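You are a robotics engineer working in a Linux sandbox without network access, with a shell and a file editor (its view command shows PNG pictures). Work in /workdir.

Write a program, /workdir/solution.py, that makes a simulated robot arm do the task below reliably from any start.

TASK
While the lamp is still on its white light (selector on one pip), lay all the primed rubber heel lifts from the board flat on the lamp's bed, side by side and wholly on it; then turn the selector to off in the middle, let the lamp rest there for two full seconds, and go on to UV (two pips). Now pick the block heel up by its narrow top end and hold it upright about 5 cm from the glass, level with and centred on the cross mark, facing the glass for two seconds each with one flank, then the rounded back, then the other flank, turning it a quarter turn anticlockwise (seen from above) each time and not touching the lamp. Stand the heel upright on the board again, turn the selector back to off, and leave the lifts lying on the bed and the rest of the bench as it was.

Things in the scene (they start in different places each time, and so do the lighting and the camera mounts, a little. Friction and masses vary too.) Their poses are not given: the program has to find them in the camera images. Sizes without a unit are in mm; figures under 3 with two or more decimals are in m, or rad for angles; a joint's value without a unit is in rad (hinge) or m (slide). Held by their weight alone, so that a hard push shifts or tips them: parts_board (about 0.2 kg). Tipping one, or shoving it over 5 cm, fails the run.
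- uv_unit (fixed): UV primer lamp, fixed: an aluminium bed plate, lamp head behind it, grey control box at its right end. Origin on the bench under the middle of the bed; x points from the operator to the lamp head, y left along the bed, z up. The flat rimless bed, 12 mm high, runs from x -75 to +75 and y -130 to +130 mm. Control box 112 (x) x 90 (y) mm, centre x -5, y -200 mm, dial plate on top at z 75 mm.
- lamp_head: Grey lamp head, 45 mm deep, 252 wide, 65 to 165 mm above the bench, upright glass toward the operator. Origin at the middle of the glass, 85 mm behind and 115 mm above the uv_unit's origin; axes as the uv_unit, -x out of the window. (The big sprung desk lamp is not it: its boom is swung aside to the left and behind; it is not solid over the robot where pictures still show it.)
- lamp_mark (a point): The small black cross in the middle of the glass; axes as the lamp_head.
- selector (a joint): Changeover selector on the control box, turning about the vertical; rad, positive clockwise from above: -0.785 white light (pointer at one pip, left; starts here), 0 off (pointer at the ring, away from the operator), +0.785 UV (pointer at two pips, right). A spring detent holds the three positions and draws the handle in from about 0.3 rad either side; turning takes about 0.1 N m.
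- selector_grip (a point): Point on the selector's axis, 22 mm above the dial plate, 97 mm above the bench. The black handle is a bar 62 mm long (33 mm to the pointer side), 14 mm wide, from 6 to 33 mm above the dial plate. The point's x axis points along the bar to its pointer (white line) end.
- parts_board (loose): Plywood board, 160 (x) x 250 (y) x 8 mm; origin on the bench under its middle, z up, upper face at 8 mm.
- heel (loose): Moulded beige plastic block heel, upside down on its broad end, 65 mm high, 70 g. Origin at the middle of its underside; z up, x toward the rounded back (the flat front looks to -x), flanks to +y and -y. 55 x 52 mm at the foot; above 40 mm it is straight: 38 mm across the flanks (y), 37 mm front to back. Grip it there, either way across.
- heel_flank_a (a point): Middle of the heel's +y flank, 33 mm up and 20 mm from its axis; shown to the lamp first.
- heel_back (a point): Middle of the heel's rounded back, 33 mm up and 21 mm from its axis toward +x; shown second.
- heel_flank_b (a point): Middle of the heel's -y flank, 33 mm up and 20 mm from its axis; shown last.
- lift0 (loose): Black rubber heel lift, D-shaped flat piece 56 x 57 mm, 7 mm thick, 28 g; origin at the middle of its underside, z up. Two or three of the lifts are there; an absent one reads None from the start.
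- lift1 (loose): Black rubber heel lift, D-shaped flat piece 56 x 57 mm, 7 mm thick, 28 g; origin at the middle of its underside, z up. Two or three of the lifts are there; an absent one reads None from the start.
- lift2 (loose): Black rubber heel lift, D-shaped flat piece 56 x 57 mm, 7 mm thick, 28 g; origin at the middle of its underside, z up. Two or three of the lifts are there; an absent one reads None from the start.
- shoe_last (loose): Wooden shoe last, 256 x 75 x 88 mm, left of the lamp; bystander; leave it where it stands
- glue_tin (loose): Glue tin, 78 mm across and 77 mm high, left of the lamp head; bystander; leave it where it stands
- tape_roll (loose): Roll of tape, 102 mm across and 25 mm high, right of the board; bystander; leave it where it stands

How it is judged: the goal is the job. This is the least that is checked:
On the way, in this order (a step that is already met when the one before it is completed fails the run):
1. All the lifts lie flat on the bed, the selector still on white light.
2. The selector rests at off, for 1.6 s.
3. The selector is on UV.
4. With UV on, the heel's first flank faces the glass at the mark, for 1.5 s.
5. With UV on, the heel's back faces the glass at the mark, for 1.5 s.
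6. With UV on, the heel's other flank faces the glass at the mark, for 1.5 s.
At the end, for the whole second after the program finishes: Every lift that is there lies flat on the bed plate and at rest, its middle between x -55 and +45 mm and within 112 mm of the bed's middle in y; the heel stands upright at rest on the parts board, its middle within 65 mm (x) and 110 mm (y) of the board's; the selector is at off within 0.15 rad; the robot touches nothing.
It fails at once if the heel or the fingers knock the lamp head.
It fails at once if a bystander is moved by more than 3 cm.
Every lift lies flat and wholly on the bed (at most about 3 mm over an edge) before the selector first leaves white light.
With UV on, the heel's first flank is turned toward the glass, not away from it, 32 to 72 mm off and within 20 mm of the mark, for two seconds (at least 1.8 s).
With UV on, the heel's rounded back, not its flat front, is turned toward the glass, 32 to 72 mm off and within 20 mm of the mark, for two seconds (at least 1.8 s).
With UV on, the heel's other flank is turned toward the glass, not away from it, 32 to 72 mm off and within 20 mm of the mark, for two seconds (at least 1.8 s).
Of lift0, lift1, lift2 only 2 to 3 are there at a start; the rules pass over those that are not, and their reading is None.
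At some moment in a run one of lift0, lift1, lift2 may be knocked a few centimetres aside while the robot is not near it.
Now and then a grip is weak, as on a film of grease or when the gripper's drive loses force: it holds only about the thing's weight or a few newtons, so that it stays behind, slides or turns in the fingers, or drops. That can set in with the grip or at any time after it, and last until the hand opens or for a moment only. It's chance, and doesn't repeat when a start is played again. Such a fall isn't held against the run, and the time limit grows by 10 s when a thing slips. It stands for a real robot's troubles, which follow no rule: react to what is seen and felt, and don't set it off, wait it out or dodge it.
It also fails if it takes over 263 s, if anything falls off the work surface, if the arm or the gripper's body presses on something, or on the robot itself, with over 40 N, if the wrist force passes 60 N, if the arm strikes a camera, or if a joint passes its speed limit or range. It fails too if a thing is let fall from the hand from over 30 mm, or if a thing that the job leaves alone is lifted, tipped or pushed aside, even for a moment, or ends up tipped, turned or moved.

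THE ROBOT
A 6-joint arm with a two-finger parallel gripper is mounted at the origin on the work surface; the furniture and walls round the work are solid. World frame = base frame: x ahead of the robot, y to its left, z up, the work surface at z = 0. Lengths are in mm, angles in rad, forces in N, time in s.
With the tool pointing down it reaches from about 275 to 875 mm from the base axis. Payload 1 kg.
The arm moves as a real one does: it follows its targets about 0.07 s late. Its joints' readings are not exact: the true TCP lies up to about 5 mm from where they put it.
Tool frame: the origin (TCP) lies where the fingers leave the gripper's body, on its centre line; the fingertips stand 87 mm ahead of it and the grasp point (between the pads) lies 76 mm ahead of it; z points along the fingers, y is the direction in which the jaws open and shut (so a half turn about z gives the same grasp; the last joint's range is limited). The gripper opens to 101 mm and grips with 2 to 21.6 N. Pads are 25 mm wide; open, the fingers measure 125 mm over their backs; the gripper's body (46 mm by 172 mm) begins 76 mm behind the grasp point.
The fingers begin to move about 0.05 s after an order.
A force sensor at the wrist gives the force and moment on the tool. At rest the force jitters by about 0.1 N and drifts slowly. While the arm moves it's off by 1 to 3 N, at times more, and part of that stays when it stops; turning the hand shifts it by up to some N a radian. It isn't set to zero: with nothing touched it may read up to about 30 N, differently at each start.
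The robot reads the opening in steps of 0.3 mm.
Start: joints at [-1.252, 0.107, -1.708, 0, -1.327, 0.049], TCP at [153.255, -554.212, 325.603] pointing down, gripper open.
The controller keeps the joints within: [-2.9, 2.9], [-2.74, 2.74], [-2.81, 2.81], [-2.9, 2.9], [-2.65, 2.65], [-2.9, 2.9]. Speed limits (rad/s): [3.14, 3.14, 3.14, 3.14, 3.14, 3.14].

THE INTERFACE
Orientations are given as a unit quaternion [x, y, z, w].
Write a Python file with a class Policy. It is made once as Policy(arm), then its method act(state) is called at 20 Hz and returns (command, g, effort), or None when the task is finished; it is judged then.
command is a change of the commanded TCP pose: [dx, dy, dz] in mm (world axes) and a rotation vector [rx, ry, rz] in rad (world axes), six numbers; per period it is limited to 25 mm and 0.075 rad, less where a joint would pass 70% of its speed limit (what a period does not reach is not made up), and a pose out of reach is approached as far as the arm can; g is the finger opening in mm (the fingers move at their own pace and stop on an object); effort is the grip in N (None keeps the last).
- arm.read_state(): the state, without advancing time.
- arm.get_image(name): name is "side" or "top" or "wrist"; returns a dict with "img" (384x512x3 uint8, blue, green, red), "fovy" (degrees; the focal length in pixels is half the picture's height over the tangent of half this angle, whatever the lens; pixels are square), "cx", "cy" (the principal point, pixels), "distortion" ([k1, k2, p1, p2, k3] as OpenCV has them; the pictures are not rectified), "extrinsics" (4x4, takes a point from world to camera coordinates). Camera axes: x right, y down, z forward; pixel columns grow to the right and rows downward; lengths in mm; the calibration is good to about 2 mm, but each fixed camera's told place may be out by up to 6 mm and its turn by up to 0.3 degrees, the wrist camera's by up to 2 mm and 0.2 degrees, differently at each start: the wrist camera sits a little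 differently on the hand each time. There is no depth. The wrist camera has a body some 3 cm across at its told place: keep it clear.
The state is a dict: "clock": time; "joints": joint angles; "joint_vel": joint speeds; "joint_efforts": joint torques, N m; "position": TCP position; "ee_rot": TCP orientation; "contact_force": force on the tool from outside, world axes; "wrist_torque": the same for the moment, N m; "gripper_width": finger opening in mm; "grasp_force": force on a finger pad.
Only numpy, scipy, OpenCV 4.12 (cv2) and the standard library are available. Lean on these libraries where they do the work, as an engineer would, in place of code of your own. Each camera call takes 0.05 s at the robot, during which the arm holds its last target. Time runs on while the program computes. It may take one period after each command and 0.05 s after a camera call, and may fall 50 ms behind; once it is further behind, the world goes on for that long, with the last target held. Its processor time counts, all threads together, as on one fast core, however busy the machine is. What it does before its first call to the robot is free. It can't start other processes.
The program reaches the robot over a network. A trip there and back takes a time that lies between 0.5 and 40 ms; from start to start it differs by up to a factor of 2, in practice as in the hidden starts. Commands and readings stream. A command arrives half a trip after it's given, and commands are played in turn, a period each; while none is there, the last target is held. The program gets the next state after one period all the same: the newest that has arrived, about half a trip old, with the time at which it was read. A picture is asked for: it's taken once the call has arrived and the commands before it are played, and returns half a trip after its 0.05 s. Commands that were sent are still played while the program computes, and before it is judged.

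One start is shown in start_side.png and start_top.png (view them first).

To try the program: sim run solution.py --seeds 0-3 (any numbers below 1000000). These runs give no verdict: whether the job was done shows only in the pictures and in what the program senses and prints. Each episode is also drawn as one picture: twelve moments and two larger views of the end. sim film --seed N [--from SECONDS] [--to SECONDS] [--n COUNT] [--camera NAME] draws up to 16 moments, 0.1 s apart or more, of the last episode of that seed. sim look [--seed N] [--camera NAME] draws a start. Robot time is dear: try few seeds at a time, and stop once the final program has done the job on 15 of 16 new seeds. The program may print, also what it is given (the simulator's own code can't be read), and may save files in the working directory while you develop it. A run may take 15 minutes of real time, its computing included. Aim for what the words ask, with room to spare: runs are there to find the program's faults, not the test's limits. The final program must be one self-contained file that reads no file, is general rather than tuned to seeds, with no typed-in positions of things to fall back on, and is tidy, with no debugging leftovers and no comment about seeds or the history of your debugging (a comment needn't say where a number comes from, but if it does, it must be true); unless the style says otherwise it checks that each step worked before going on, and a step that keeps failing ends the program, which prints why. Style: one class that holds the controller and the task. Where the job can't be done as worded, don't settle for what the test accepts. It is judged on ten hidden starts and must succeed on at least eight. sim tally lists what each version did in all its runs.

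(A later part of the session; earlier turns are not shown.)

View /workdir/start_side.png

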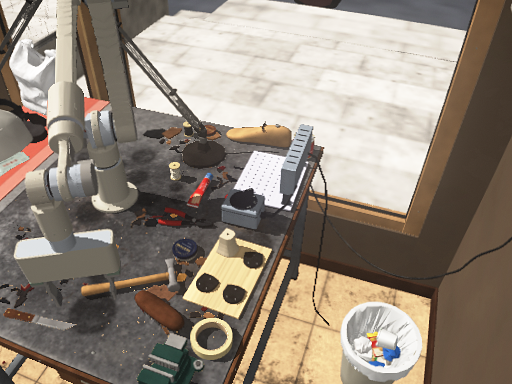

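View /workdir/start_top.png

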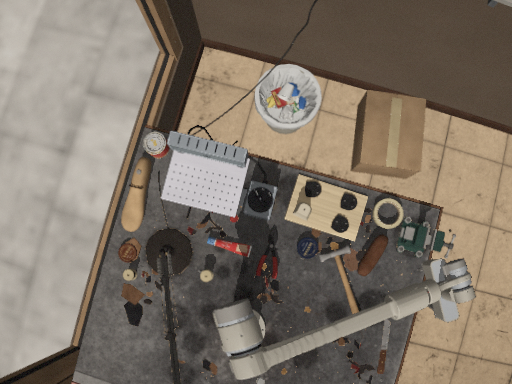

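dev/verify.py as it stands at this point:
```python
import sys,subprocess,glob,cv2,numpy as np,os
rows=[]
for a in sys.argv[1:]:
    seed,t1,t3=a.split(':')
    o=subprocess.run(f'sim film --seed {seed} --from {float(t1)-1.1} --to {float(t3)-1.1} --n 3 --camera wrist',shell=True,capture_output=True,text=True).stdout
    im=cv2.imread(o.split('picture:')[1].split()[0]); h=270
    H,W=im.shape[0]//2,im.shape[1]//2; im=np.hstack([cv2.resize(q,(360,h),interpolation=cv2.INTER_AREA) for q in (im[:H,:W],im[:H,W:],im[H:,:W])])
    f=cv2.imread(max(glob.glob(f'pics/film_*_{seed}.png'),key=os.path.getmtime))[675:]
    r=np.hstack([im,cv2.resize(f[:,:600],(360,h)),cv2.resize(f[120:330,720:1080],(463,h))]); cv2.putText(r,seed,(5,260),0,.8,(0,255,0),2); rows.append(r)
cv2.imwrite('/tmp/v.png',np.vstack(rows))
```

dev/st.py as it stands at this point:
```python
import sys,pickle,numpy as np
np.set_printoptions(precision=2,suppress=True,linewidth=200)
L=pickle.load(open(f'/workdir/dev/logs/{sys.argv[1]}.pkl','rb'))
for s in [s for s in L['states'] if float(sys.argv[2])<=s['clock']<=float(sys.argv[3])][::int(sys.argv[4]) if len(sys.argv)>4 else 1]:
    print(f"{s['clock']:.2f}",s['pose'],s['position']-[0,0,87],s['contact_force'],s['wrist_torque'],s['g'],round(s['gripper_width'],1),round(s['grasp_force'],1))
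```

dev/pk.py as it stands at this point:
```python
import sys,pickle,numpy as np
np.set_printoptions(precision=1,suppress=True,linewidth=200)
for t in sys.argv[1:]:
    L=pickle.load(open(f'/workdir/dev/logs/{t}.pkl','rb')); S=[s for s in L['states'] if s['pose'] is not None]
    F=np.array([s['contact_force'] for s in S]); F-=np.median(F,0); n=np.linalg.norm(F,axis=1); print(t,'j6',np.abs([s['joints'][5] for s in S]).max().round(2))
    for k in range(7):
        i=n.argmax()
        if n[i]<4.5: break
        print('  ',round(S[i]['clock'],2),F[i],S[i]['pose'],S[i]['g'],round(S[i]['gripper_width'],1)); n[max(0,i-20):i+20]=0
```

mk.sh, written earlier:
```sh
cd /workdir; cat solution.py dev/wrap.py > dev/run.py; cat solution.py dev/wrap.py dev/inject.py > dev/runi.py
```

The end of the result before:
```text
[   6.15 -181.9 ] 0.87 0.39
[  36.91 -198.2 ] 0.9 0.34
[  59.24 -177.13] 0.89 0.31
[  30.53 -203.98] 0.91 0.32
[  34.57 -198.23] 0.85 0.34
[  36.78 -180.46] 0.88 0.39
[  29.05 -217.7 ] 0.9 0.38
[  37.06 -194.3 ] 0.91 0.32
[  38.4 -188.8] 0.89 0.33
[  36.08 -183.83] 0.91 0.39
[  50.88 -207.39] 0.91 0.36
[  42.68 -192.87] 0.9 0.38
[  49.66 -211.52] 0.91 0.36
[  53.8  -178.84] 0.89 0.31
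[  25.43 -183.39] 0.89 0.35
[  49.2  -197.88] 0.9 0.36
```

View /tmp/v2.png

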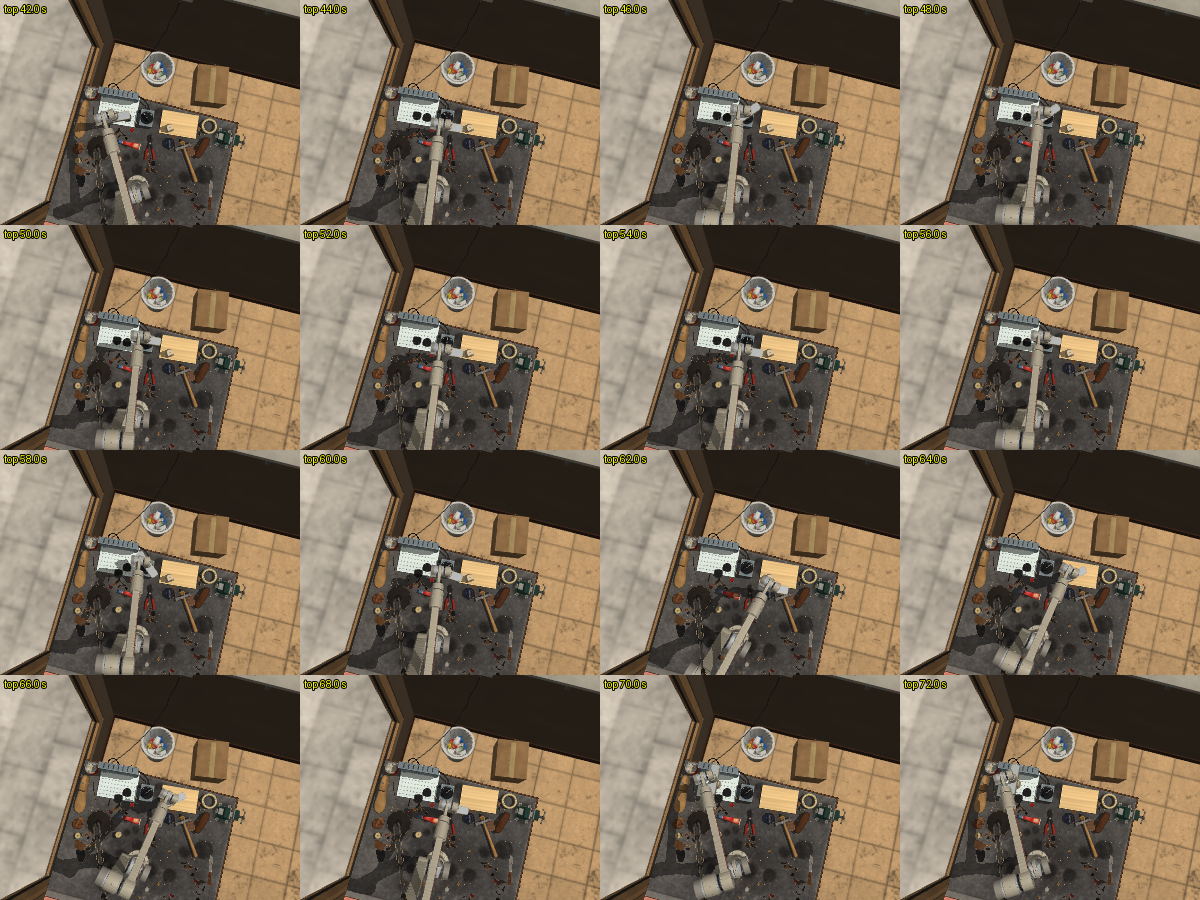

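```bash
cd /workdir; awk 'length>120' solution.py; md5sum solution.py; (sim run solution.py --seeds 201,300-302; sim run solution.py --seeds 303-307) > dev/f1.txt; grep -v "drawn" dev/f1.txt
```

```text
6d52658231a32c5c0f6cdb580443371c  solution.py
seed 201: ran (123.49 s, 3.73 s of it while the program computed)
  peaks (forces smoothed over 0.04 s; joint_speed as a share of its limit): {'wrist_N': 5.58, 'joint_speed': 0.42}
  printed:
     37.3 s  the lift slipped out of the fingers
     61.8 s  2 lifts lie on the bed
     70.5 s  the selector stands at 0.00 rad
     80.0 s  the selector stands at 0.79 rad
     92.6 s  the heel's first flank has faced the glass
     97.3 s  the heel's back has faced the glass
    102.0 s  the heel's other flank has faced the glass
    111.7 s  the heel stands on the board
    120.0 s  the selector stands at 0.00 rad
    121.9 s  2 lifts lie on the bed
    121.9 s  finished
seed 300: ran (103.84 s, 3.54 s of it while the program computed)
  peaks (forces smoothed over 0.04 s; joint_speed as a share of its limit): {'wrist_N': 5.64, 'joint_speed': 0.36}
  printed:
     42.6 s  2 lifts lie on the bed
     50.8 s  the selector stands at 0.01 rad
     60.0 s  the selector stands at 0.79 rad
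     72.5 s  the heel's first flank has faced the glass
     77.2 s  the heel's back has faced the glass
     81.9 s  the heel's other flank has faced the glass
     92.0 s  the heel stands on the board
    100.8 s  the selector stands at 0.00 rad
    102.3 s  2 lifts lie on the bed
    102.3 s  finished
seed 301: ran (120.02 s, 3.67 s of it while the program computed)
  peaks (forces smoothed over 0.04 s; joint_speed as a share of its limit): {'wrist_N': 6.05, 'joint_speed': 0.37}
  printed:
     59.3 s  3 lifts lie on the bed
     67.5 s  the selector stands at 0.00 rad
     76.6 s  the selector stands at 0.80 rad
     89.4 s  the heel's first flank has faced the glass
     94.0 s  the heel's back has faced the glass
     98.6 s  the heel's other flank has faced the glass
    108.3 s  the heel stands on the board
    116.6 s  the selector stands at 0.01 rad
    118.5 s  3 lifts lie on the bed
    118.5 s  finished
seed 302: ran (133.07 s, 3.61 s of it while the program computed)
  peaks (forces smoothed over 0.04 s; joint_speed as a share of its limit): {'wrist_N': 6.72, 'joint_speed': 0.41}
  printed:
     61.2 s  3 lifts lie on the bed
     69.3 s  the selector stands at 0.00 rad
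     78.4 s  the selector stands at 0.79 rad
     84.6 s  the heel slipped
    102.2 s  the heel's first flank has faced the glass
    106.8 s  the heel's back has faced the glass
    111.4 s  the heel's other flank has faced the glass
    121.5 s  the heel stands on the board
    130.2 s  the selector stands at -0.00 rad
    131.6 s  3 lifts lie on the bed
    131.6 s  finished
4 run
seed 303: ran (124.52 s, 3.86 s of it while the program computed)
  peaks (forces smoothed over 0.04 s; joint_speed as a share of its limit): {'wrist_N': 5.04, 'joint_speed': 0.42}
  printed:
     64.2 s  3 lifts lie on the bed
     72.9 s  the selector stands at 0.00 rad
     82.5 s  the selector stands at 0.79 rad
     94.1 s  the heel's first flank has faced the glass
     98.7 s  the heel's back has faced the glass
    103.4 s  the heel's other flank has faced the glass
    112.8 s  the heel stands on the board
    121.1 s  the selector stands at -0.00 rad
    123.0 s  3 lifts lie on the bed
    123.0 s  finished
seed 304: ran (123.76 s, 3.77 s of it while the program computed)
  peaks (forces smoothed over 0.04 s; joint_speed as a share of its limit): {'wrist_N': 6.93, 'joint_speed': 0.41}
  printed:
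     62.2 s  3 lifts lie on the bed
     70.9 s  the selector stands at 0.00 rad
     80.5 s  the selector stands at 0.79 rad
     92.9 s  the heel's first flank has faced the glass
     97.5 s  the heel's back has faced the glass
    102.1 s  the heel's other flank has faced the glass
    111.9 s  the heel stands on the board
    120.3 s  the selector stands at 0.00 rad
    122.3 s  3 lifts lie on the bed
    122.3 s  finished
seed 305: ran (105.06 s, 3.05 s of it while the program computed)
  peaks (forces smoothed over 0.04 s; joint_speed as a share of its limit): {'wrist_N': 5.5, 'joint_speed': 0.36}
  printed:
     35.4 s  a lift on the bed has moved
     44.2 s  2 lifts lie on the bed
     52.4 s  the selector stands at 0.00 rad
     61.6 s  the selector stands at 0.79 rad
     74.0 s  the heel's first flank has faced the glass
     78.7 s  the heel's back has faced the glass
     83.3 s  the heel's other flank has faced the glass
     93.3 s  the heel stands on the board
    102.1 s  the selector stands at 0.00 rad
    103.5 s  2 lifts lie on the bed
    103.5 s  finished
seed 306: ran (130.3 s, 4.29 s of it while the program computed)
  peaks (forces smoothed over 0.04 s; joint_speed as a share of its limit): {'wrist_N': 5.9, 'joint_speed': 0.36}
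  printed:
     60.4 s  3 lifts lie on the bed
     68.7 s  the selector stands at 0.00 rad
     77.9 s  the selector stands at 0.79 rad
     84.1 s  the heel slipped
     99.9 s  the heel's first flank has faced the glass
    104.6 s  the heel's back has faced the glass
    109.3 s  the heel's other flank has faced the glass
    119.0 s  the heel stands on the board
    127.3 s  the selector stands at -0.00 rad
    128.8 s  3 lifts lie on the bed
    128.8 s  finished
seed 307: ran (124.68 s, 4.25 s of it while the program computed)
  peaks (forces smoothed over 0.04 s; joint_speed as a share of its limit): {'wrist_N': 5.66, 'joint_speed': 0.38}
  printed:
     64.1 s  3 lifts lie on the bed
     73.2 s  the selector stands at -0.00 rad
     82.5 s  the selector stands at 0.79 rad
     94.1 s  the heel's first flank has faced the glass
     98.8 s  the heel's back has faced the glass
    103.5 s  the heel's other flank has faced the glass
    113.0 s  the heel stands on the board
    121.2 s  the selector stands at -0.01 rad
    123.2 s  3 lifts lie on the bed
    123.2 s  finished
5 run
```

```bash
cd /workdir; sim film --seed 201 --from 34.5 --to 38.25 --n 16 --camera wrist | sed 's/picture: //' | xargs -I{} cp {} /tmp/v2.png; python3 dev/verify.py 300:72.5:81.9 301:89.4:98.6 302:102.2:111.4 303:94.1:103.4 304:92.9:102.1 305:74:83.3 306:99.9:109.3 307:94.1:103.5
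```

View /tmp/v2.png

View /tmp/v.png

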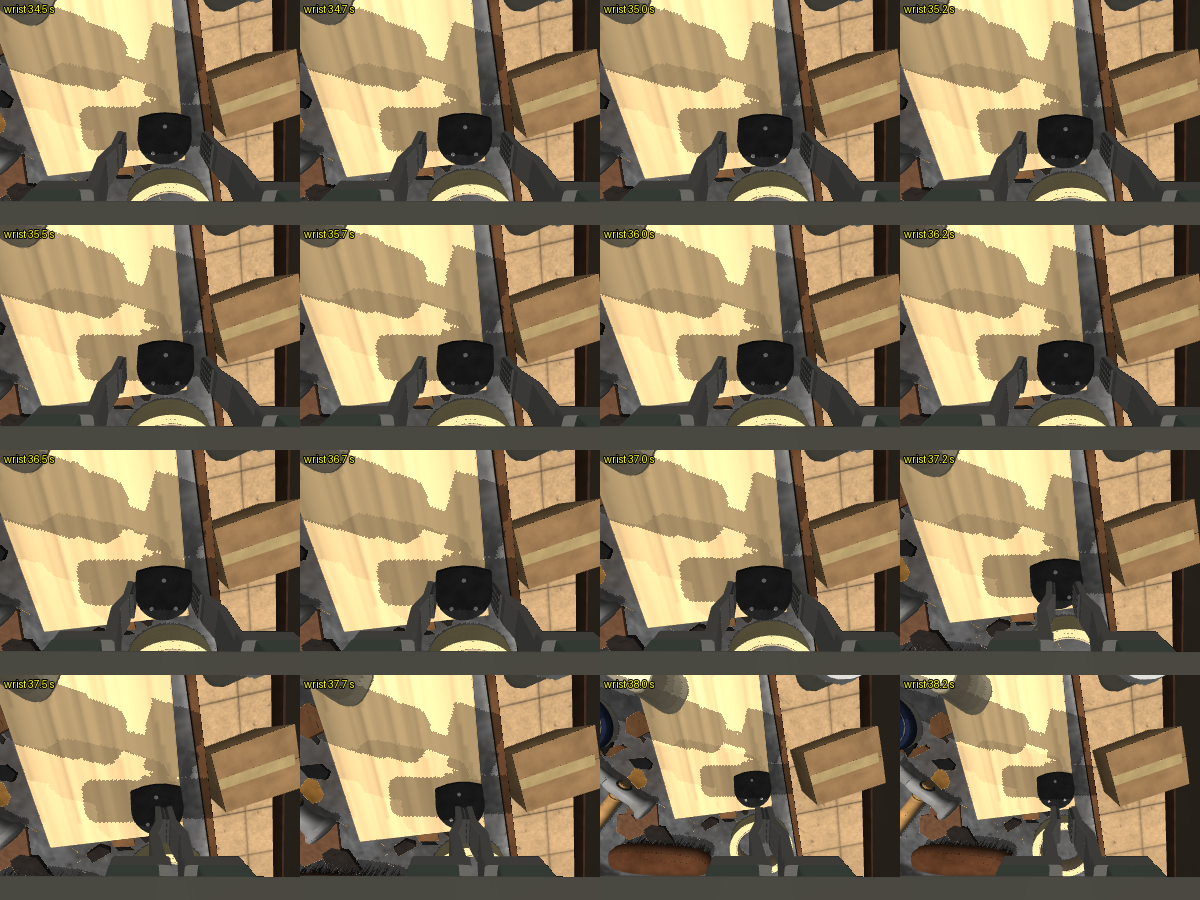

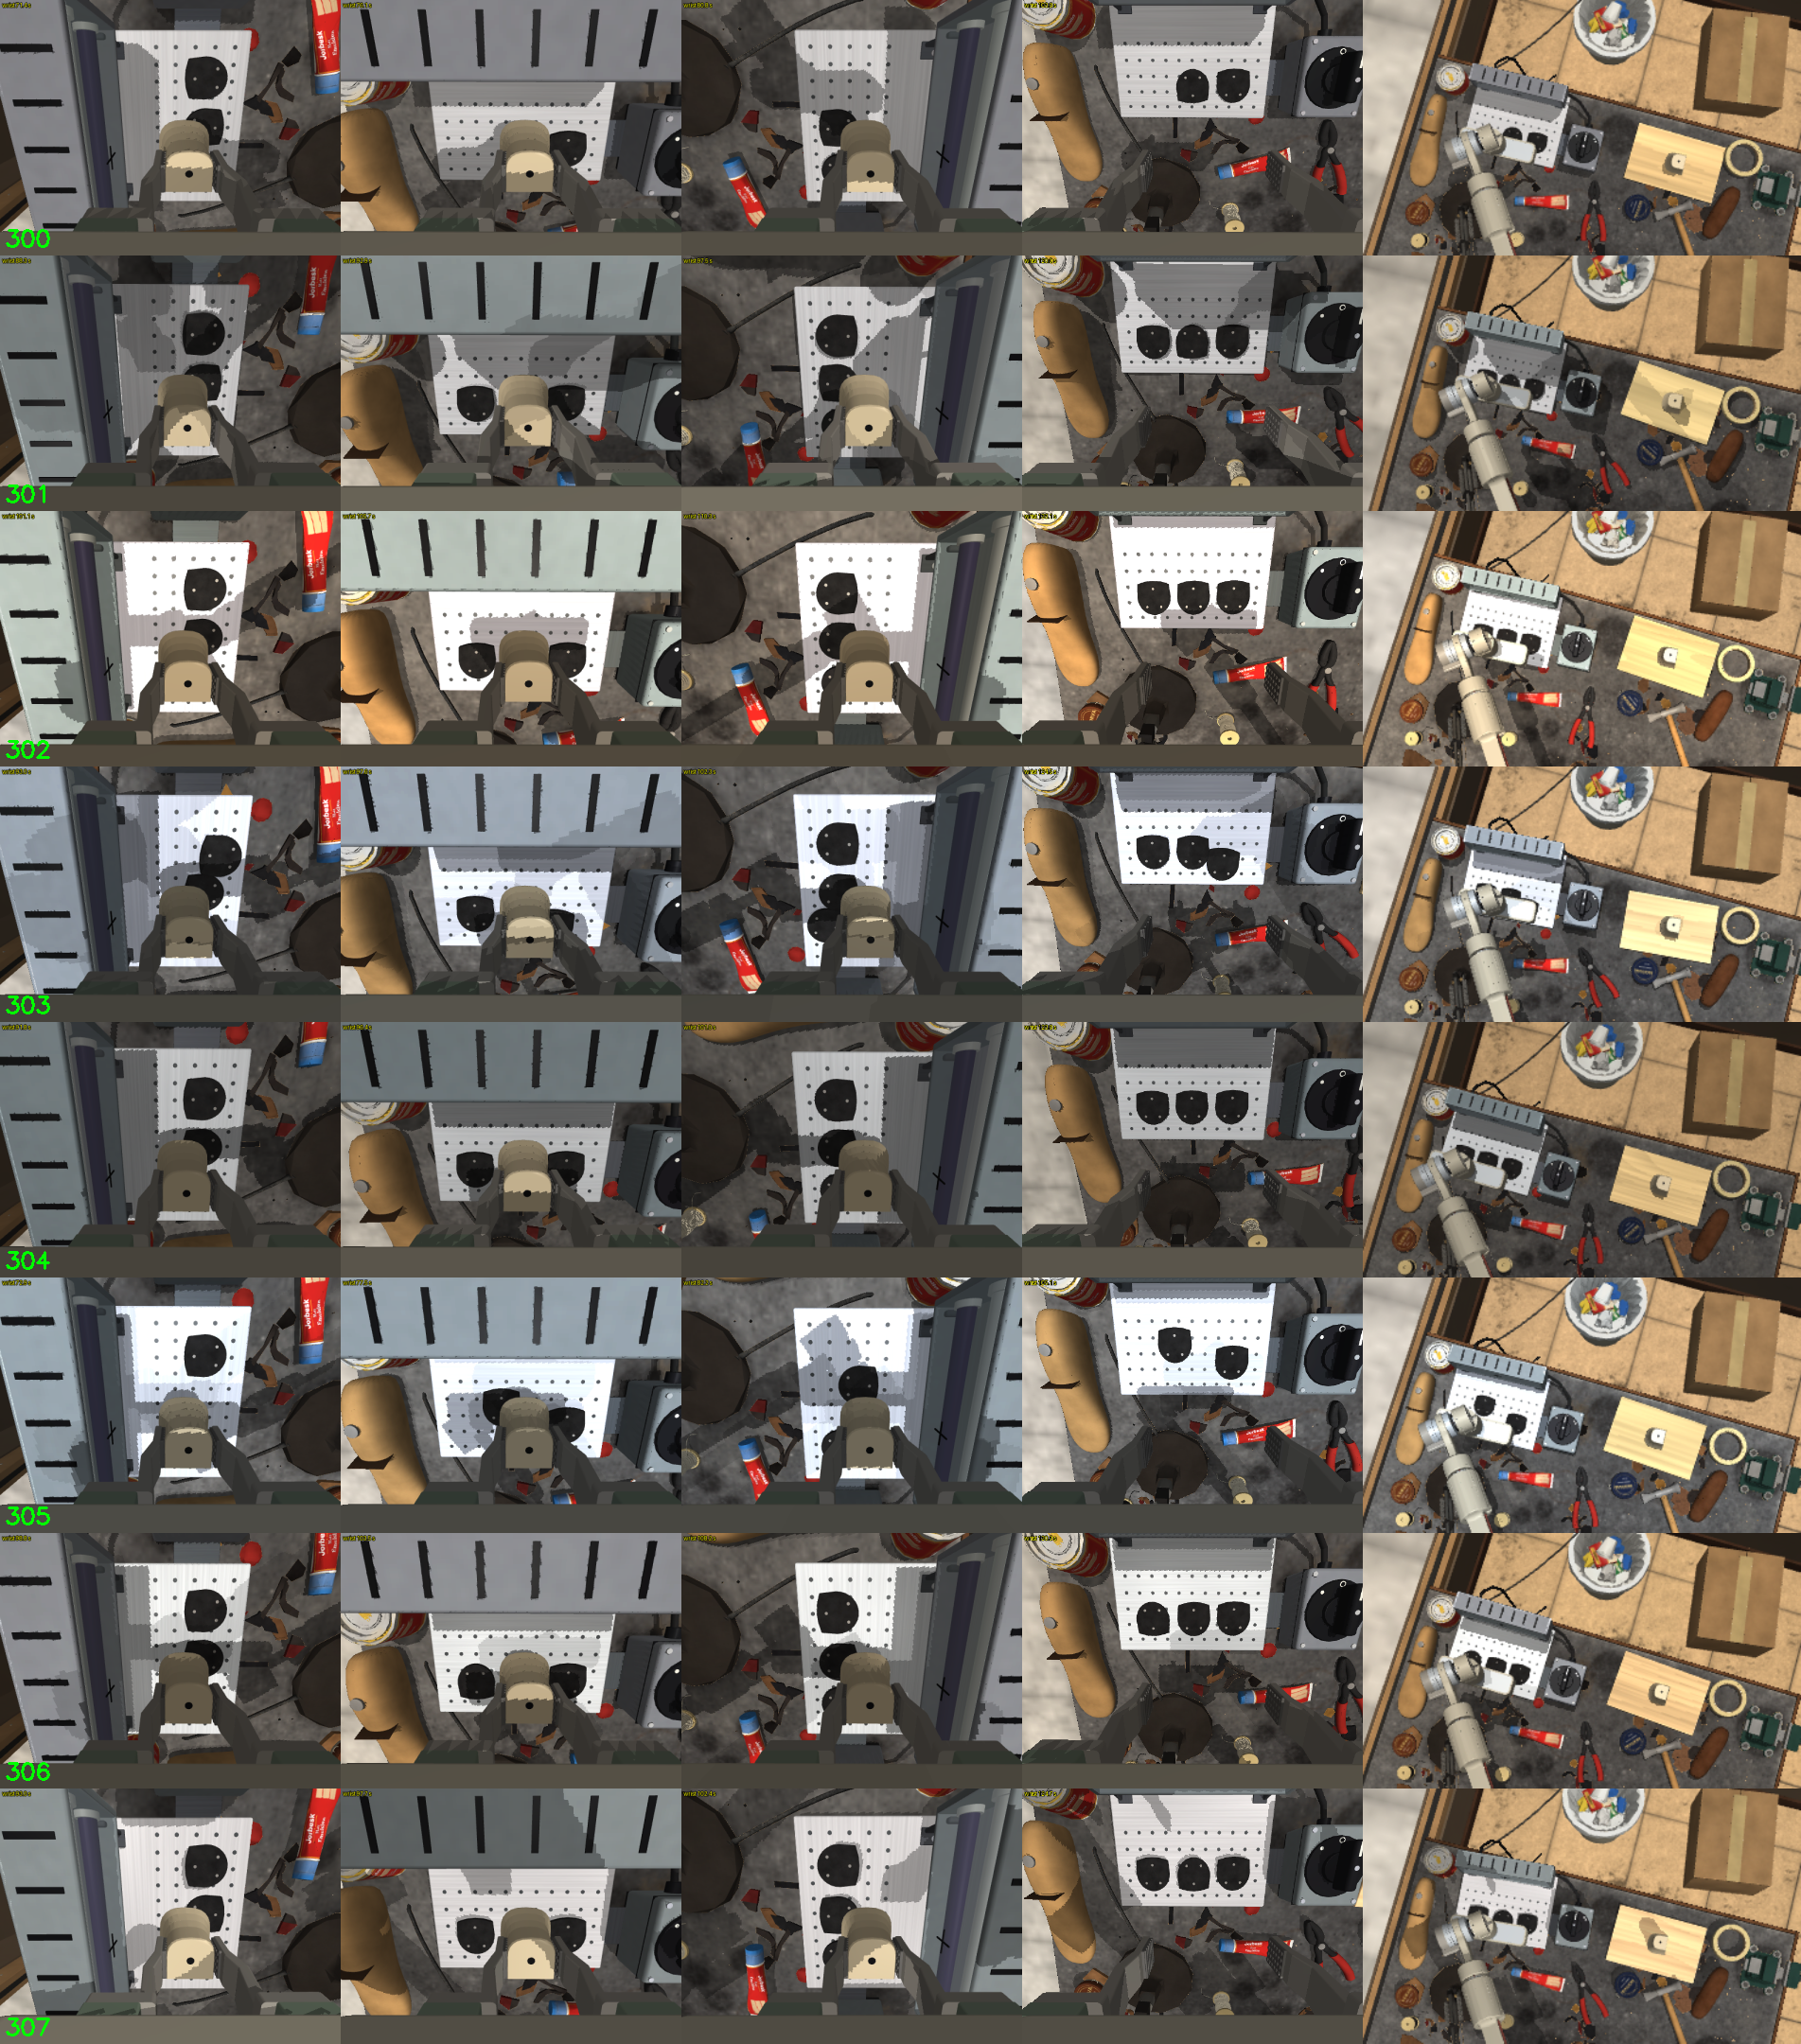

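```bash
cd /workdir; sh dev/mk.sh; sim run dev/run.py --seeds 201 | tee /tmp/r.txt; T=$(grep tag /tmp/r.txt | awk '{print $2}'); cd dev; python3 st.py $T 34.6 37.6; python3 pk.py $T
```

```text
seed 201: ran (108.44 s, 3.19 s of it while the program computed)
  peaks (forces smoothed over 0.04 s; joint_speed as a share of its limit): {'wrist_N': 5.58, 'joint_speed': 0.39}
  printed:
    tag 656673
     47.2 s  2 lifts lie on the bed
     55.9 s  the selector stands at 0.00 rad
     65.5 s  the selector stands at 0.79 rad
     77.9 s  the heel's first flank has faced the glass
     82.6 s  the heel's back has faced the glass
     87.3 s  the heel's other flank has faced the glass
     96.5 s  the heel stands on the board
    104.9 s  the selector stands at 0.00 rad
    106.8 s  2 lifts lie on the bed
    106.8 s  finished
seed 201 drawn, picture: /workdir/pics/film_53_201.png
1 run
34.62 [ 431.03 -405.09   13.5     1.1 ] [ 430.55 -405.19   14.46] [0.64 3.38 0.66] [-0.06  0.03 -0.04] 74.0 73.9 0.0
34.67 [ 431.03 -405.09   13.      1.1 ] [ 430.55 -405.19   13.95] [0.57 3.57 0.62] [-0.06  0.02 -0.03] 74.0 73.9 0.0
34.73 [ 431.03 -405.09   12.5     1.1 ] [ 430.55 -405.19   13.45] [0.18 3.56 0.96] [-0.06  0.02 -0.04] 74.0 73.9 0.0
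34.77 [ 431.03 -405.09   12.      1.1 ] [ 430.55 -405.2    12.96] [0.53 3.52 0.87] [-0.06  0.02 -0.04] 74.0 73.9 0.0
34.83 [ 431.03 -405.09   11.5     1.1 ] [ 430.55 -405.19   12.46] [0.57 3.2  1.21] [-0.07  0.02 -0.03] 74.0 73.9 0.0
34.88 [ 431.03 -405.09   11.      1.1 ] [ 430.55 -405.19   11.96] [0.47 3.48 1.04] [-0.07  0.03 -0.04] 74.0 73.9 0.0
34.92 [ 431.03 -405.09   10.5     1.1 ] [ 430.55 -405.19   11.45] [0.31 3.32 1.05] [-0.06  0.03 -0.03] 74.0 73.9 0.0
34.98 [ 431.03 -405.09   10.      1.1 ] [ 430.55 -405.19   10.96] [0.31 3.59 0.83] [-0.06  0.02 -0.04] 74.0 73.9 0.0
35.02 [ 431.03 -405.09    9.5     1.1 ] [ 430.55 -405.19   10.46] [0.07 3.79 1.19] [-0.06  0.03 -0.03] 74.0 73.9 0.0
35.08 [ 431.03 -405.09    9.      1.1 ] [ 430.55 -405.2     9.96] [0.45 3.55 0.93] [-0.07  0.03 -0.04] 74.0 73.9 0.0
35.12 [ 431.03 -405.09    8.5     1.1 ] [ 430.55 -405.2     9.46] [0.24 3.53 0.84] [-0.06  0.03 -0.04] 74.0 73.9 0.0
35.17 [ 431.03 -405.09    8.      1.1 ] [ 430.55 -405.2     8.96] [0.34 3.12 0.89] [-0.06  0.02 -0.04] 74.0 73.9 0.0
35.23 [ 431.03 -405.09    7.5     1.1 ] [ 430.55 -405.19    8.46] [0.28 3.38 1.06] [-0.06  0.03 -0.05] 74.0 73.9 0.0
35.27 [ 431.03 -405.09    7.      1.1 ] [ 430.55 -405.19    7.96] [0.53 3.34 0.97] [-0.07  0.02 -0.04] 74.0 73.9 0.0
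35.33 [ 431.03 -405.09    6.5     1.1 ] [ 430.6  -405.23    7.72] [0.04 3.86 1.57] [-0.03  0.08 -0.06] 74.0 73.9 0.1
35.38 [ 431.03 -405.09    6.      1.1 ] [ 430.76 -405.35    7.7 ] [0.55 3.71 2.76] [ 0.03  0.11 -0.04] 74.0 73.9 0.9
35.42 [ 431.03 -405.09    8.47    1.1 ] [ 430.78 -405.38    7.67] [0.18 4.04 4.12] [ 0.09  0.21 -0.07] 74.0 73.9 1.5
35.48 [ 431.03 -405.09    8.47    1.1 ] [ 430.81 -405.4     7.64] [-0.16  4.31  5.33] [ 0.2   0.31 -0.06] 74.0 73.9 2.1
35.52 [ 431.03 -405.09    8.47    1.1 ] [ 430.79 -405.38    7.66] [0.1  4.15 3.94] [ 0.13  0.23 -0.06] 74.0 73.9 1.5
35.58 [ 431.03 -405.09    8.47    1.1 ] [ 430.72 -405.32    7.73] [0.37 3.76 2.13] [ 0.01  0.08 -0.05] 74.0 73.9 0.6
35.62 [ 431.03 -405.09    8.47    1.1 ] [ 430.74 -405.32    7.71] [0.41 3.64 2.37] [ 0.01  0.11 -0.04] 74.0 73.9 0.8
35.67 [ 431.03 -405.09    8.47    1.1 ] [ 430.72 -405.33    7.73] [0.52 3.66 2.16] [-0.01  0.06 -0.05] 74.0 73.9 0.6
35.73 [ 431.03 -405.09    8.47    1.1 ] [ 430.74 -405.32    7.72] [0.47 3.7  2.13] [-0.03  0.05 -0.05] 74.0 73.9 0.7
35.77 [ 431.03 -405.09    8.47    1.1 ] [ 430.73 -405.32    7.72] [0.69 3.62 2.14] [-0.02  0.04 -0.05] 74.0 73.9 0.6
35.83 [ 431.03 -405.09    8.47    1.1 ] [ 430.74 -405.32    7.72] [0.73 3.48 2.22] [-0.04  0.03 -0.04] 74.0 73.9 0.6
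35.88 [ 431.03 -405.09    8.47    1.1 ] [ 430.73 -405.31    7.73] [0.68 3.44 2.12] [-0.06  0.02 -0.05] 0.0 73.9 0.5
35.92 [ 431.03 -405.09    8.47    1.1 ] [ 430.73 -405.31    7.73] [0.89 3.5  1.8 ] [-0.06 -0.   -0.04] 0.0 73.9 0.4
35.98 [ 431.03 -405.09    8.47    1.1 ] [ 430.52 -405.17    7.7 ] [0.84 3.45 1.93] [-0.04  0.07 -0.04] 0.0 72.9 0.2
36.02 [ 431.03 -405.09    8.47    1.1 ] [ 429.43 -404.57    7.5 ] [-0.59  3.79  2.97] [ 0.06  0.35 -0.04] 0.0 68.2 1.0
36.08 [ 431.03 -405.09    8.47    1.1 ] [ 428.83 -404.22    7.42] [-1.36  4.25  3.37] [ 0.09  0.41 -0.05] 0.0 62.0 1.3
36.12 [ 431.03 -405.09    8.47    1.1 ] [ 429.48 -404.4     7.53] [-0.44  3.84  1.81] [ 0.02  0.25 -0.04] 0.0 55.1 5.5
36.17 [ 431.03 -405.09    8.47    1.1 ] [ 429.74 -404.48    7.55] [0.01 3.9  2.52] [ 0.    0.18 -0.04] 0.0 54.5 20.6
36.23 [ 431.03 -405.09    8.47    1.1 ] [ 429.7  -404.51    7.56] [0.14 3.79 2.35] [ 0.02  0.14 -0.05] 0.0 54.5 20.5
36.27 [ 431.03 -405.09    8.47    1.1 ] [ 429.73 -404.48    7.56] [0.28 3.79 2.36] [-0.    0.18 -0.05] 0.0 54.5 20.4
36.33 [ 431.03 -405.09    8.47    1.1 ] [ 429.71 -404.5     7.57] [0.09 3.68 2.22] [ 0.01  0.15 -0.05] 0.0 54.5 20.4
36.38 [ 431.03 -405.09    8.62    1.1 ] [ 429.72 -404.49    7.56] [0.04 3.61 2.18] [ 0.02  0.18 -0.05] 0.0 54.5 20.4
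36.42 [ 431.03 -405.09    9.09    1.1 ] [ 429.72 -404.49    7.57] [0.23 3.74 2.23] [ 0.01  0.17 -0.04] 0.0 54.5 20.3
36.48 [ 431.03 -405.09   10.02    1.1 ] [ 429.71 -404.49    7.57] [0.24 3.72 2.03] [ 0.01  0.15 -0.04] 0.0 54.5 20.3
36.52 [ 431.03 -405.09   11.58    1.1 ] [ 429.7  -404.47    7.59] [0.04 3.43 1.38] [-0.03  0.14 -0.05] 0.0 54.5 20.0
36.58 [ 431.03 -405.09   13.61    1.1 ] [ 429.77 -404.49    7.7 ] [0.7  3.28 0.16] [-0.07  0.02 -0.04] 0.0 54.5 19.9
36.62 [ 431.03 -405.09   15.94    1.1 ] [ 429.63 -404.25    8.45] [0.65 2.78 0.17] [-0.06  0.02 -0.04] 0.0 54.5 19.9
36.67 [ 431.03 -405.09   18.28    1.1 ] [ 429.32 -404.     10.08] [-0.05  3.73 -0.11] [-0.06  0.03 -0.04] 0.0 54.5 19.9
36.73 [ 431.03 -405.09   20.31    1.1 ] [ 429.35 -404.1    12.35] [0.12 3.55 0.03] [-0.06  0.03 -0.05] 0.0 54.5 19.9
36.77 [ 431.03 -405.09   21.88    1.1 ] [ 429.62 -404.3    15.1 ] [0.11 3.88 0.82] [-0.07  0.03 -0.04] 0.0 54.5 19.9
36.83 [ 431.03 -405.09   22.82    1.1 ] [ 430.03 -404.6    18.  ] [0.59 3.97 1.05] [-0.06  0.03 -0.05] 0.0 54.5 19.9
36.88 [ 431.03 -405.09   23.3     1.1 ] [ 430.46 -405.01   20.53] [0.78 4.11 0.2 ] [-0.08  0.02 -0.04] 0.0 54.5 19.9
36.92 [ 431.03 -405.09   23.46    1.1 ] [ 430.72 -405.26   22.32] [1.16 3.63 0.49] [-0.07  0.02 -0.04] 0.0 54.5 19.9
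36.98 [ 431.03 -405.09   23.47    1.1 ] [ 430.81 -405.28   23.21] [0.77 3.36 0.8 ] [-0.06  0.03 -0.05] 0.0 54.5 19.9
37.02 [ 431.03 -405.09   23.47    1.1 ] [ 430.68 -405.17   23.34] [0.68 3.68 1.18] [-0.06  0.02 -0.04] 0.0 54.5 19.9
37.15 [ 431.03 -405.09   23.84    1.1 ] [ 430.35 -404.92   22.98] [0.61 3.64 0.6 ] [-0.06  0.04 -0.04] 0.0 54.5 19.9
37.20 [ 431.03 -405.09   24.96    1.1 ] [ 430.52 -405.07   23.22] [0.48 3.79 0.75] [-0.06  0.03 -0.05] 0.0 54.5 19.9
37.25 [ 431.03 -405.09   27.21    1.1 ] [ 430.58 -405.19   23.36] [0.72 3.42 0.65] [-0.08  0.02 -0.04] 0.0 54.5 19.9
37.30 [ 431.03 -405.09   30.95    1.1 ] [ 430.32 -404.97   23.44] [ 0.86  3.69 -0.02] [-0.07  0.03 -0.04] 0.0 54.5 19.9
37.35 [ 431.03 -405.09   35.82    1.1 ] [ 429.8  -404.5    24.18] [ 0.43  3.78 -0.48] [-0.06  0.03 -0.04] 0.0 54.5 19.9
37.40 [ 431.03 -405.09   41.43    1.1 ] [ 429.44 -404.19   26.4 ] [-0.02  3.18  0.03] [-0.05  0.02 -0.04] 0.0 54.5 19.9
37.45 [ 431.03 -405.09   47.42    1.1 ] [ 429.45 -404.22   30.53] [-0.25  3.54  0.9 ] [-0.06  0.04 -0.05] 0.0 54.5 19.9
37.50 [ 431.03 -405.09   53.41    1.1 ] [ 429.86 -404.58   36.35] [-0.12  3.48  0.34] [-0.06  0.03 -0.04] 0.0 54.5 19.9
37.55 [ 431.03 -405.09   59.4     1.1 ] [ 430.44 -405.09   43.09] [ 0.56  3.72 -0.2 ] [-0.08  0.02 -0.04] 0.0 54.5 19.9
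37.60 [ 431.03 -405.09   65.39    1.1 ] [ 430.88 -405.47   49.95] [0.19 4.43 0.58] [-0.07  0.01 -0.05] 0.0 54.5 19.9
656673 j6 2.12
   43.65 [-2.3 -0.   6.3] [448.7  85.1  12.5   1.4] 0.0 54.5
   22.96 [-2.1 -0.7  6.2] [463.3 151.6  12.6   1.4] 0.0 55.1
   15.26 [-1.4  1.4  5.3] [ 466.3 -241.3    8.5   -0.1] 74.0 73.9
   93.01 [-1.2  1.8  5.1] [ 406.7 -297.5   56.9    1.4] 0.0 37.2
   35.48 [-0.7  0.5  4.5] [ 431.  -405.1    8.5    1.1] 74.0 73.9
```

```bash
cd /workdir; md5sum solution.py; (sim run solution.py --seeds 308-311; sim run solution.py --seeds 312-315) > dev/f2.txt; grep -v "drawn" dev/f2.txt; python3 - <<'E'
import re,subprocess
t=open('dev/f2.txt').read(); a=[]
for m in re.finditer(r'seed (\d+): ran(.*?)(?=\nseed |\Z)',t,re.S):
    f=re.findall(r'([\d.]+) s  the heel.s .* has faced',m[2])
    if len(f)==3: a.append(f'{m[1]}:{f[0]}:{f[2]}')
subprocess.run(['python3','dev/verify.py']+a)
E
```

View /tmp/v.png

```text
6d52658231a32c5c0f6cdb580443371c  solution.py
seed 308: ran (120.96 s, 4.53 s of it while the program computed)
  peaks (forces smoothed over 0.04 s; joint_speed as a share of its limit): {'wrist_N': 6.42, 'joint_speed': 0.39}
  printed:
     50.4 s  a lift on the bed has moved
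     59.4 s  3 lifts lie on the bed
     68.7 s  the selector stands at 0.00 rad
     77.9 s  the selector stands at 0.79 rad
     90.3 s  the heel's first flank has faced the glass
     95.0 s  the heel's back has faced the glass
     99.7 s  the heel's other flank has faced the glass
    109.2 s  the heel stands on the board
    117.5 s  the selector stands at 0.00 rad
    119.4 s  3 lifts lie on the bed
    119.4 s  finished
seed 309: ran (106.97 s, 3.86 s of it while the program computed)
  peaks (forces smoothed over 0.04 s; joint_speed as a share of its limit): {'wrist_N': 6.93, 'joint_speed': 0.39}
  printed:
     43.3 s  2 lifts lie on the bed
     52.0 s  the selector stands at 0.01 rad
     61.6 s  the selector stands at 0.80 rad
     75.5 s  the heel's first flank has faced the glass
     80.2 s  the heel's back has faced the glass
     84.9 s  the heel's other flank has faced the glass
     95.1 s  the heel stands on the board
    103.9 s  the selector stands at 0.00 rad
    105.4 s  2 lifts lie on the bed
    105.4 s  finished
seed 310: ran (122.9 s, 4.65 s of it while the program computed)
  peaks (forces smoothed over 0.04 s; joint_speed as a share of its limit): {'wrist_N': 6.18, 'joint_speed': 0.41}
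  printed:
     59.9 s  3 lifts lie on the bed
     68.6 s  the selector stands at -0.00 rad
     78.2 s  the selector stands at 0.79 rad
     92.0 s  the heel's first flank has faced the glass
     96.7 s  the heel's back has faced the glass
    101.3 s  the heel's other flank has faced the glass
    111.3 s  the heel stands on the board
    120.0 s  the selector stands at -0.00 rad
    121.4 s  3 lifts lie on the bed
    121.4 s  finished
seed 311: ran (126.07 s, 4.53 s of it while the program computed)
  peaks (forces smoothed over 0.04 s; joint_speed as a share of its limit): {'wrist_N': 6.07, 'joint_speed': 0.39}
  printed:
     51.1 s  a lift on the bed has moved
     62.4 s  3 lifts lie on the bed
     70.7 s  the selector stands at 0.01 rad
     80.0 s  the selector stands at 0.79 rad
     94.3 s  the heel's first flank has faced the glass
     99.0 s  the heel's back has faced the glass
    103.7 s  the heel's other flank has faced the glass
    113.9 s  the heel stands on the board
    123.0 s  the selector stands at 0.01 rad
    124.5 s  3 lifts lie on the bed
    124.5 s  finished
4 run
seed 312: ran (123.62 s, 4.49 s of it while the program computed)
  peaks (forces smoothed over 0.04 s; joint_speed as a share of its limit): {'wrist_N': 5.71, 'joint_speed': 0.4}
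  printed:
     62.4 s  3 lifts lie on the bed
     70.6 s  the selector stands at -0.01 rad
     79.8 s  the selector stands at 0.79 rad
     92.3 s  the heel's first flank has faced the glass
     97.0 s  the heel's back has faced the glass
    101.7 s  the heel's other flank has faced the glass
    111.8 s  the heel stands on the board
    120.6 s  the selector stands at -0.01 rad
    122.1 s  3 lifts lie on the bed
    122.1 s  finished
seed 313: ran (131.09 s, 4.47 s of it while the program computed)
  peaks (forces smoothed over 0.04 s; joint_speed as a share of its limit): {'wrist_N': 7.76, 'joint_speed': 0.42}
  printed:
     61.1 s  3 lifts lie on the bed
     69.3 s  the selector stands at 0.00 rad
     78.5 s  the selector stands at 0.79 rad
     84.5 s  the heel slipped
    100.8 s  the heel's first flank has faced the glass
    105.5 s  the heel's back has faced the glass
    110.2 s  the heel's other flank has faced the glass
    119.7 s  the heel stands on the board
    128.0 s  the selector stands at -0.00 rad
    129.6 s  3 lifts lie on the bed
    129.6 s  finished
seed 314: ran (103.32 s, 3.17 s of it while the program computed)
  peaks (forces smoothed over 0.04 s; joint_speed as a share of its limit): {'wrist_N': 6.44, 'joint_speed': 0.39}
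  printed:
     43.0 s  2 lifts lie on the bed
     51.2 s  the selector stands at 0.00 rad
     60.3 s  the selector stands at 0.79 rad
     72.6 s  the heel's first flank has faced the glass
     77.2 s  the heel's back has faced the glass
     81.8 s  the heel's other flank has faced the glass
     91.5 s  the heel stands on the board
    100.2 s  the selector stands at 0.00 rad
    101.7 s  2 lifts lie on the bed
    101.7 s  finished
seed 315: ran (105.82 s, 3.32 s of it while the program computed)
  peaks (forces smoothed over 0.04 s; joint_speed as a share of its limit): {'wrist_N': 5.03, 'joint_speed': 0.39}
  printed:
     42.4 s  2 lifts lie on the bed
     51.1 s  the selector stands at 0.00 rad
     60.7 s  the selector stands at 0.79 rad
     74.5 s  the heel's first flank has faced the glass
     79.2 s  the heel's back has faced the glass
     83.9 s  the heel's other flank has faced the glass
     94.0 s  the heel stands on the board
    102.7 s  the selector stands at 0.00 rad
    104.2 s  2 lifts lie on the bed
    104.2 s  finished
4 run
```

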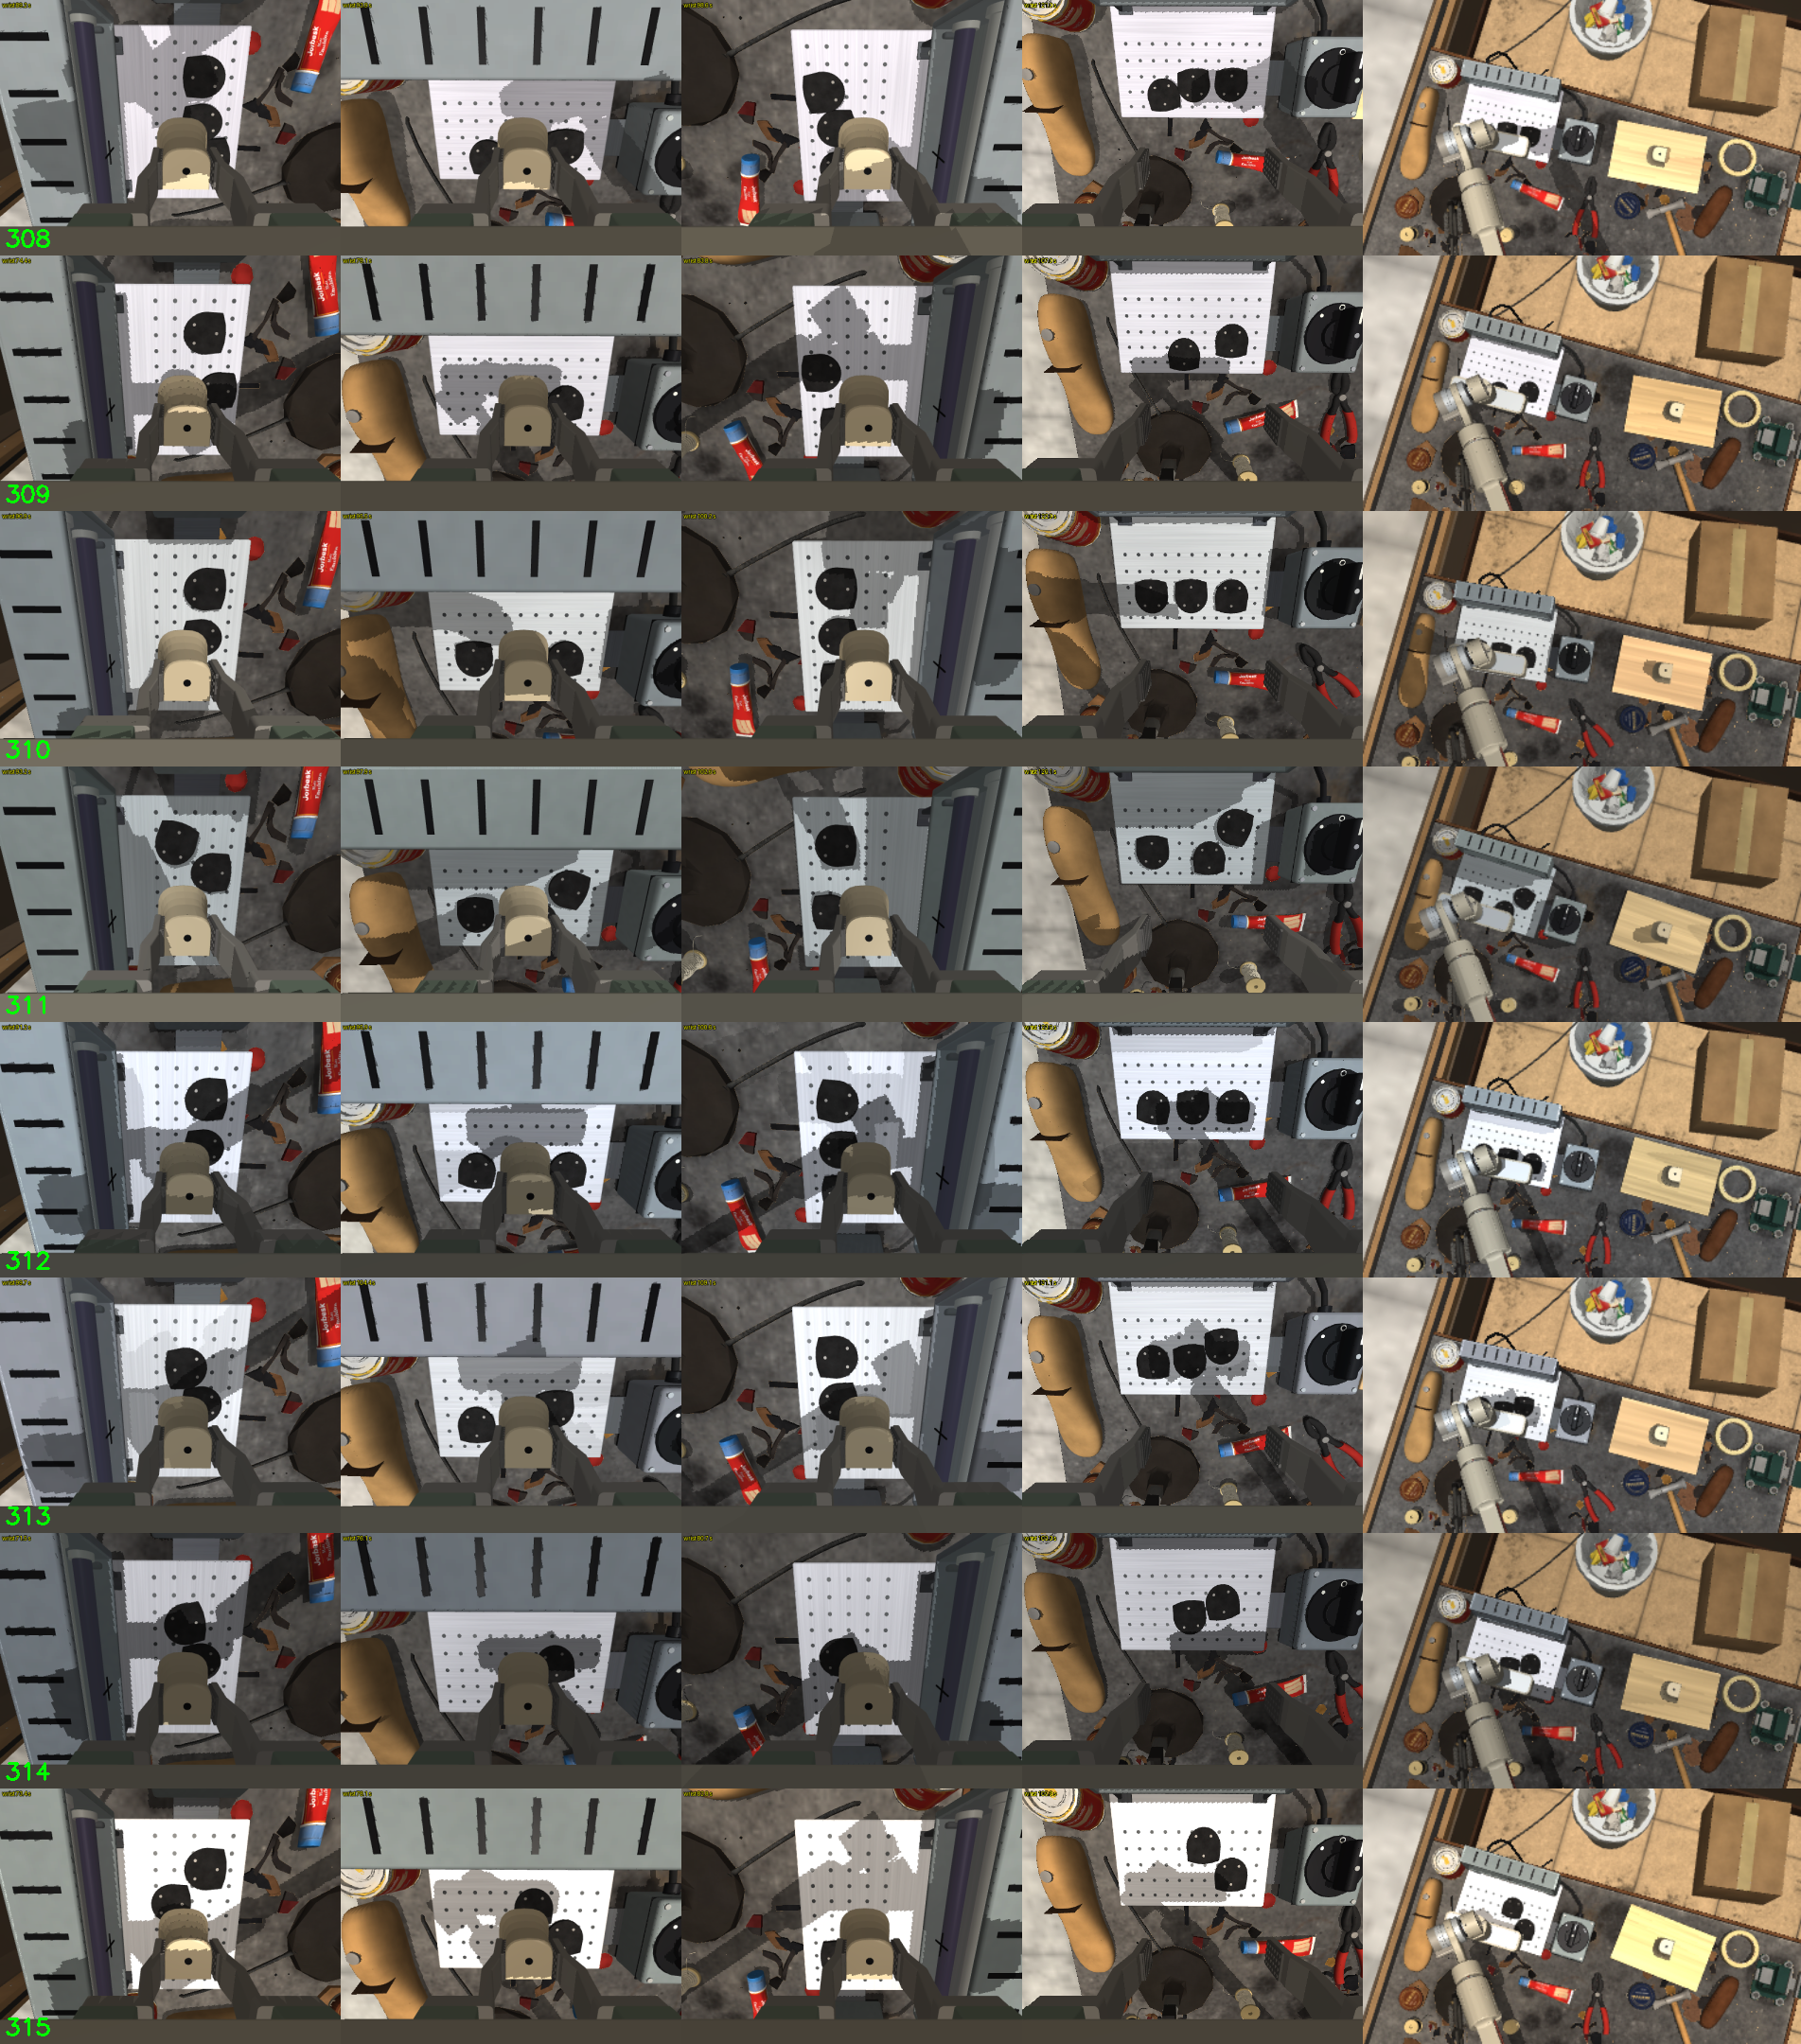

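```bash
cd /workdir; sim tally | tail -40; rm -rf __pycache__; grep -n -i "seed\|debug\|open(" solution.py; wc -l solution.py
```

```text
version 1, dev/p0.py: 1 runs, on seeds 1; peak wrist force 0 N, highest fall 0 mm, largest shift of a thing to be left alone 0 mm
version 2, dev/p1.py: 3 runs, on seeds 1-3; peak wrist force 2 N, highest fall 0 mm, largest shift of a thing to be left alone 0 mm
version 3, dev/run.py: 1 runs, on seeds 1; peak wrist force 8 N, highest fall 0 mm, largest shift of a thing to be left alone 0 mm
version 4, dev/run.py: 4 runs, on seeds 2-5; peak wrist force 15 N, highest fall 0 mm, largest shift of a thing to be left alone 0 mm
version 5, dev/runi.py: 4 runs, on seeds 6-9; peak wrist force 6 N, highest fall 44 mm, largest shift of a thing to be left alone 0 mm
version 6, dev/runi.py: 4 runs, on seeds 6-7,9-10; peak wrist force 31 N, highest fall 41 mm, largest shift of a thing to be left alone 0 mm
version 7, dev/runi.py: 4 runs, on seeds 11-14; peak wrist force 8 N, highest fall 673 mm, largest shift of a thing to be left alone 0 mm
version 8, solution.py: 12 runs, on seeds 100-111; peak wrist force 7 N, highest fall 2 mm, largest shift of a thing to be left alone 0 mm
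version 9, dev/run.py: 2 runs, on seeds 108,110; peak wrist force 7 N, highest fall 2 mm, largest shift of a thing to be left alone 0 mm
version 10, solution.py: 8 runs, on seeds 110,200-206; peak wrist force 7 N, highest fall 4 mm, largest shift of a thing to be left alone 0 mm
version 11, solution.py as it stands: 17 runs, on seeds 201,300-315; peak wrist force 8 N, highest fall 5 mm, largest shift of a thing to be left alone 0 mm
version 12, dev/run.py: 1 runs, on seeds 201; peak wrist force 6 N, highest fall 0 mm, largest shift of a thing to be left alone 0 mm
749 solution.py
```

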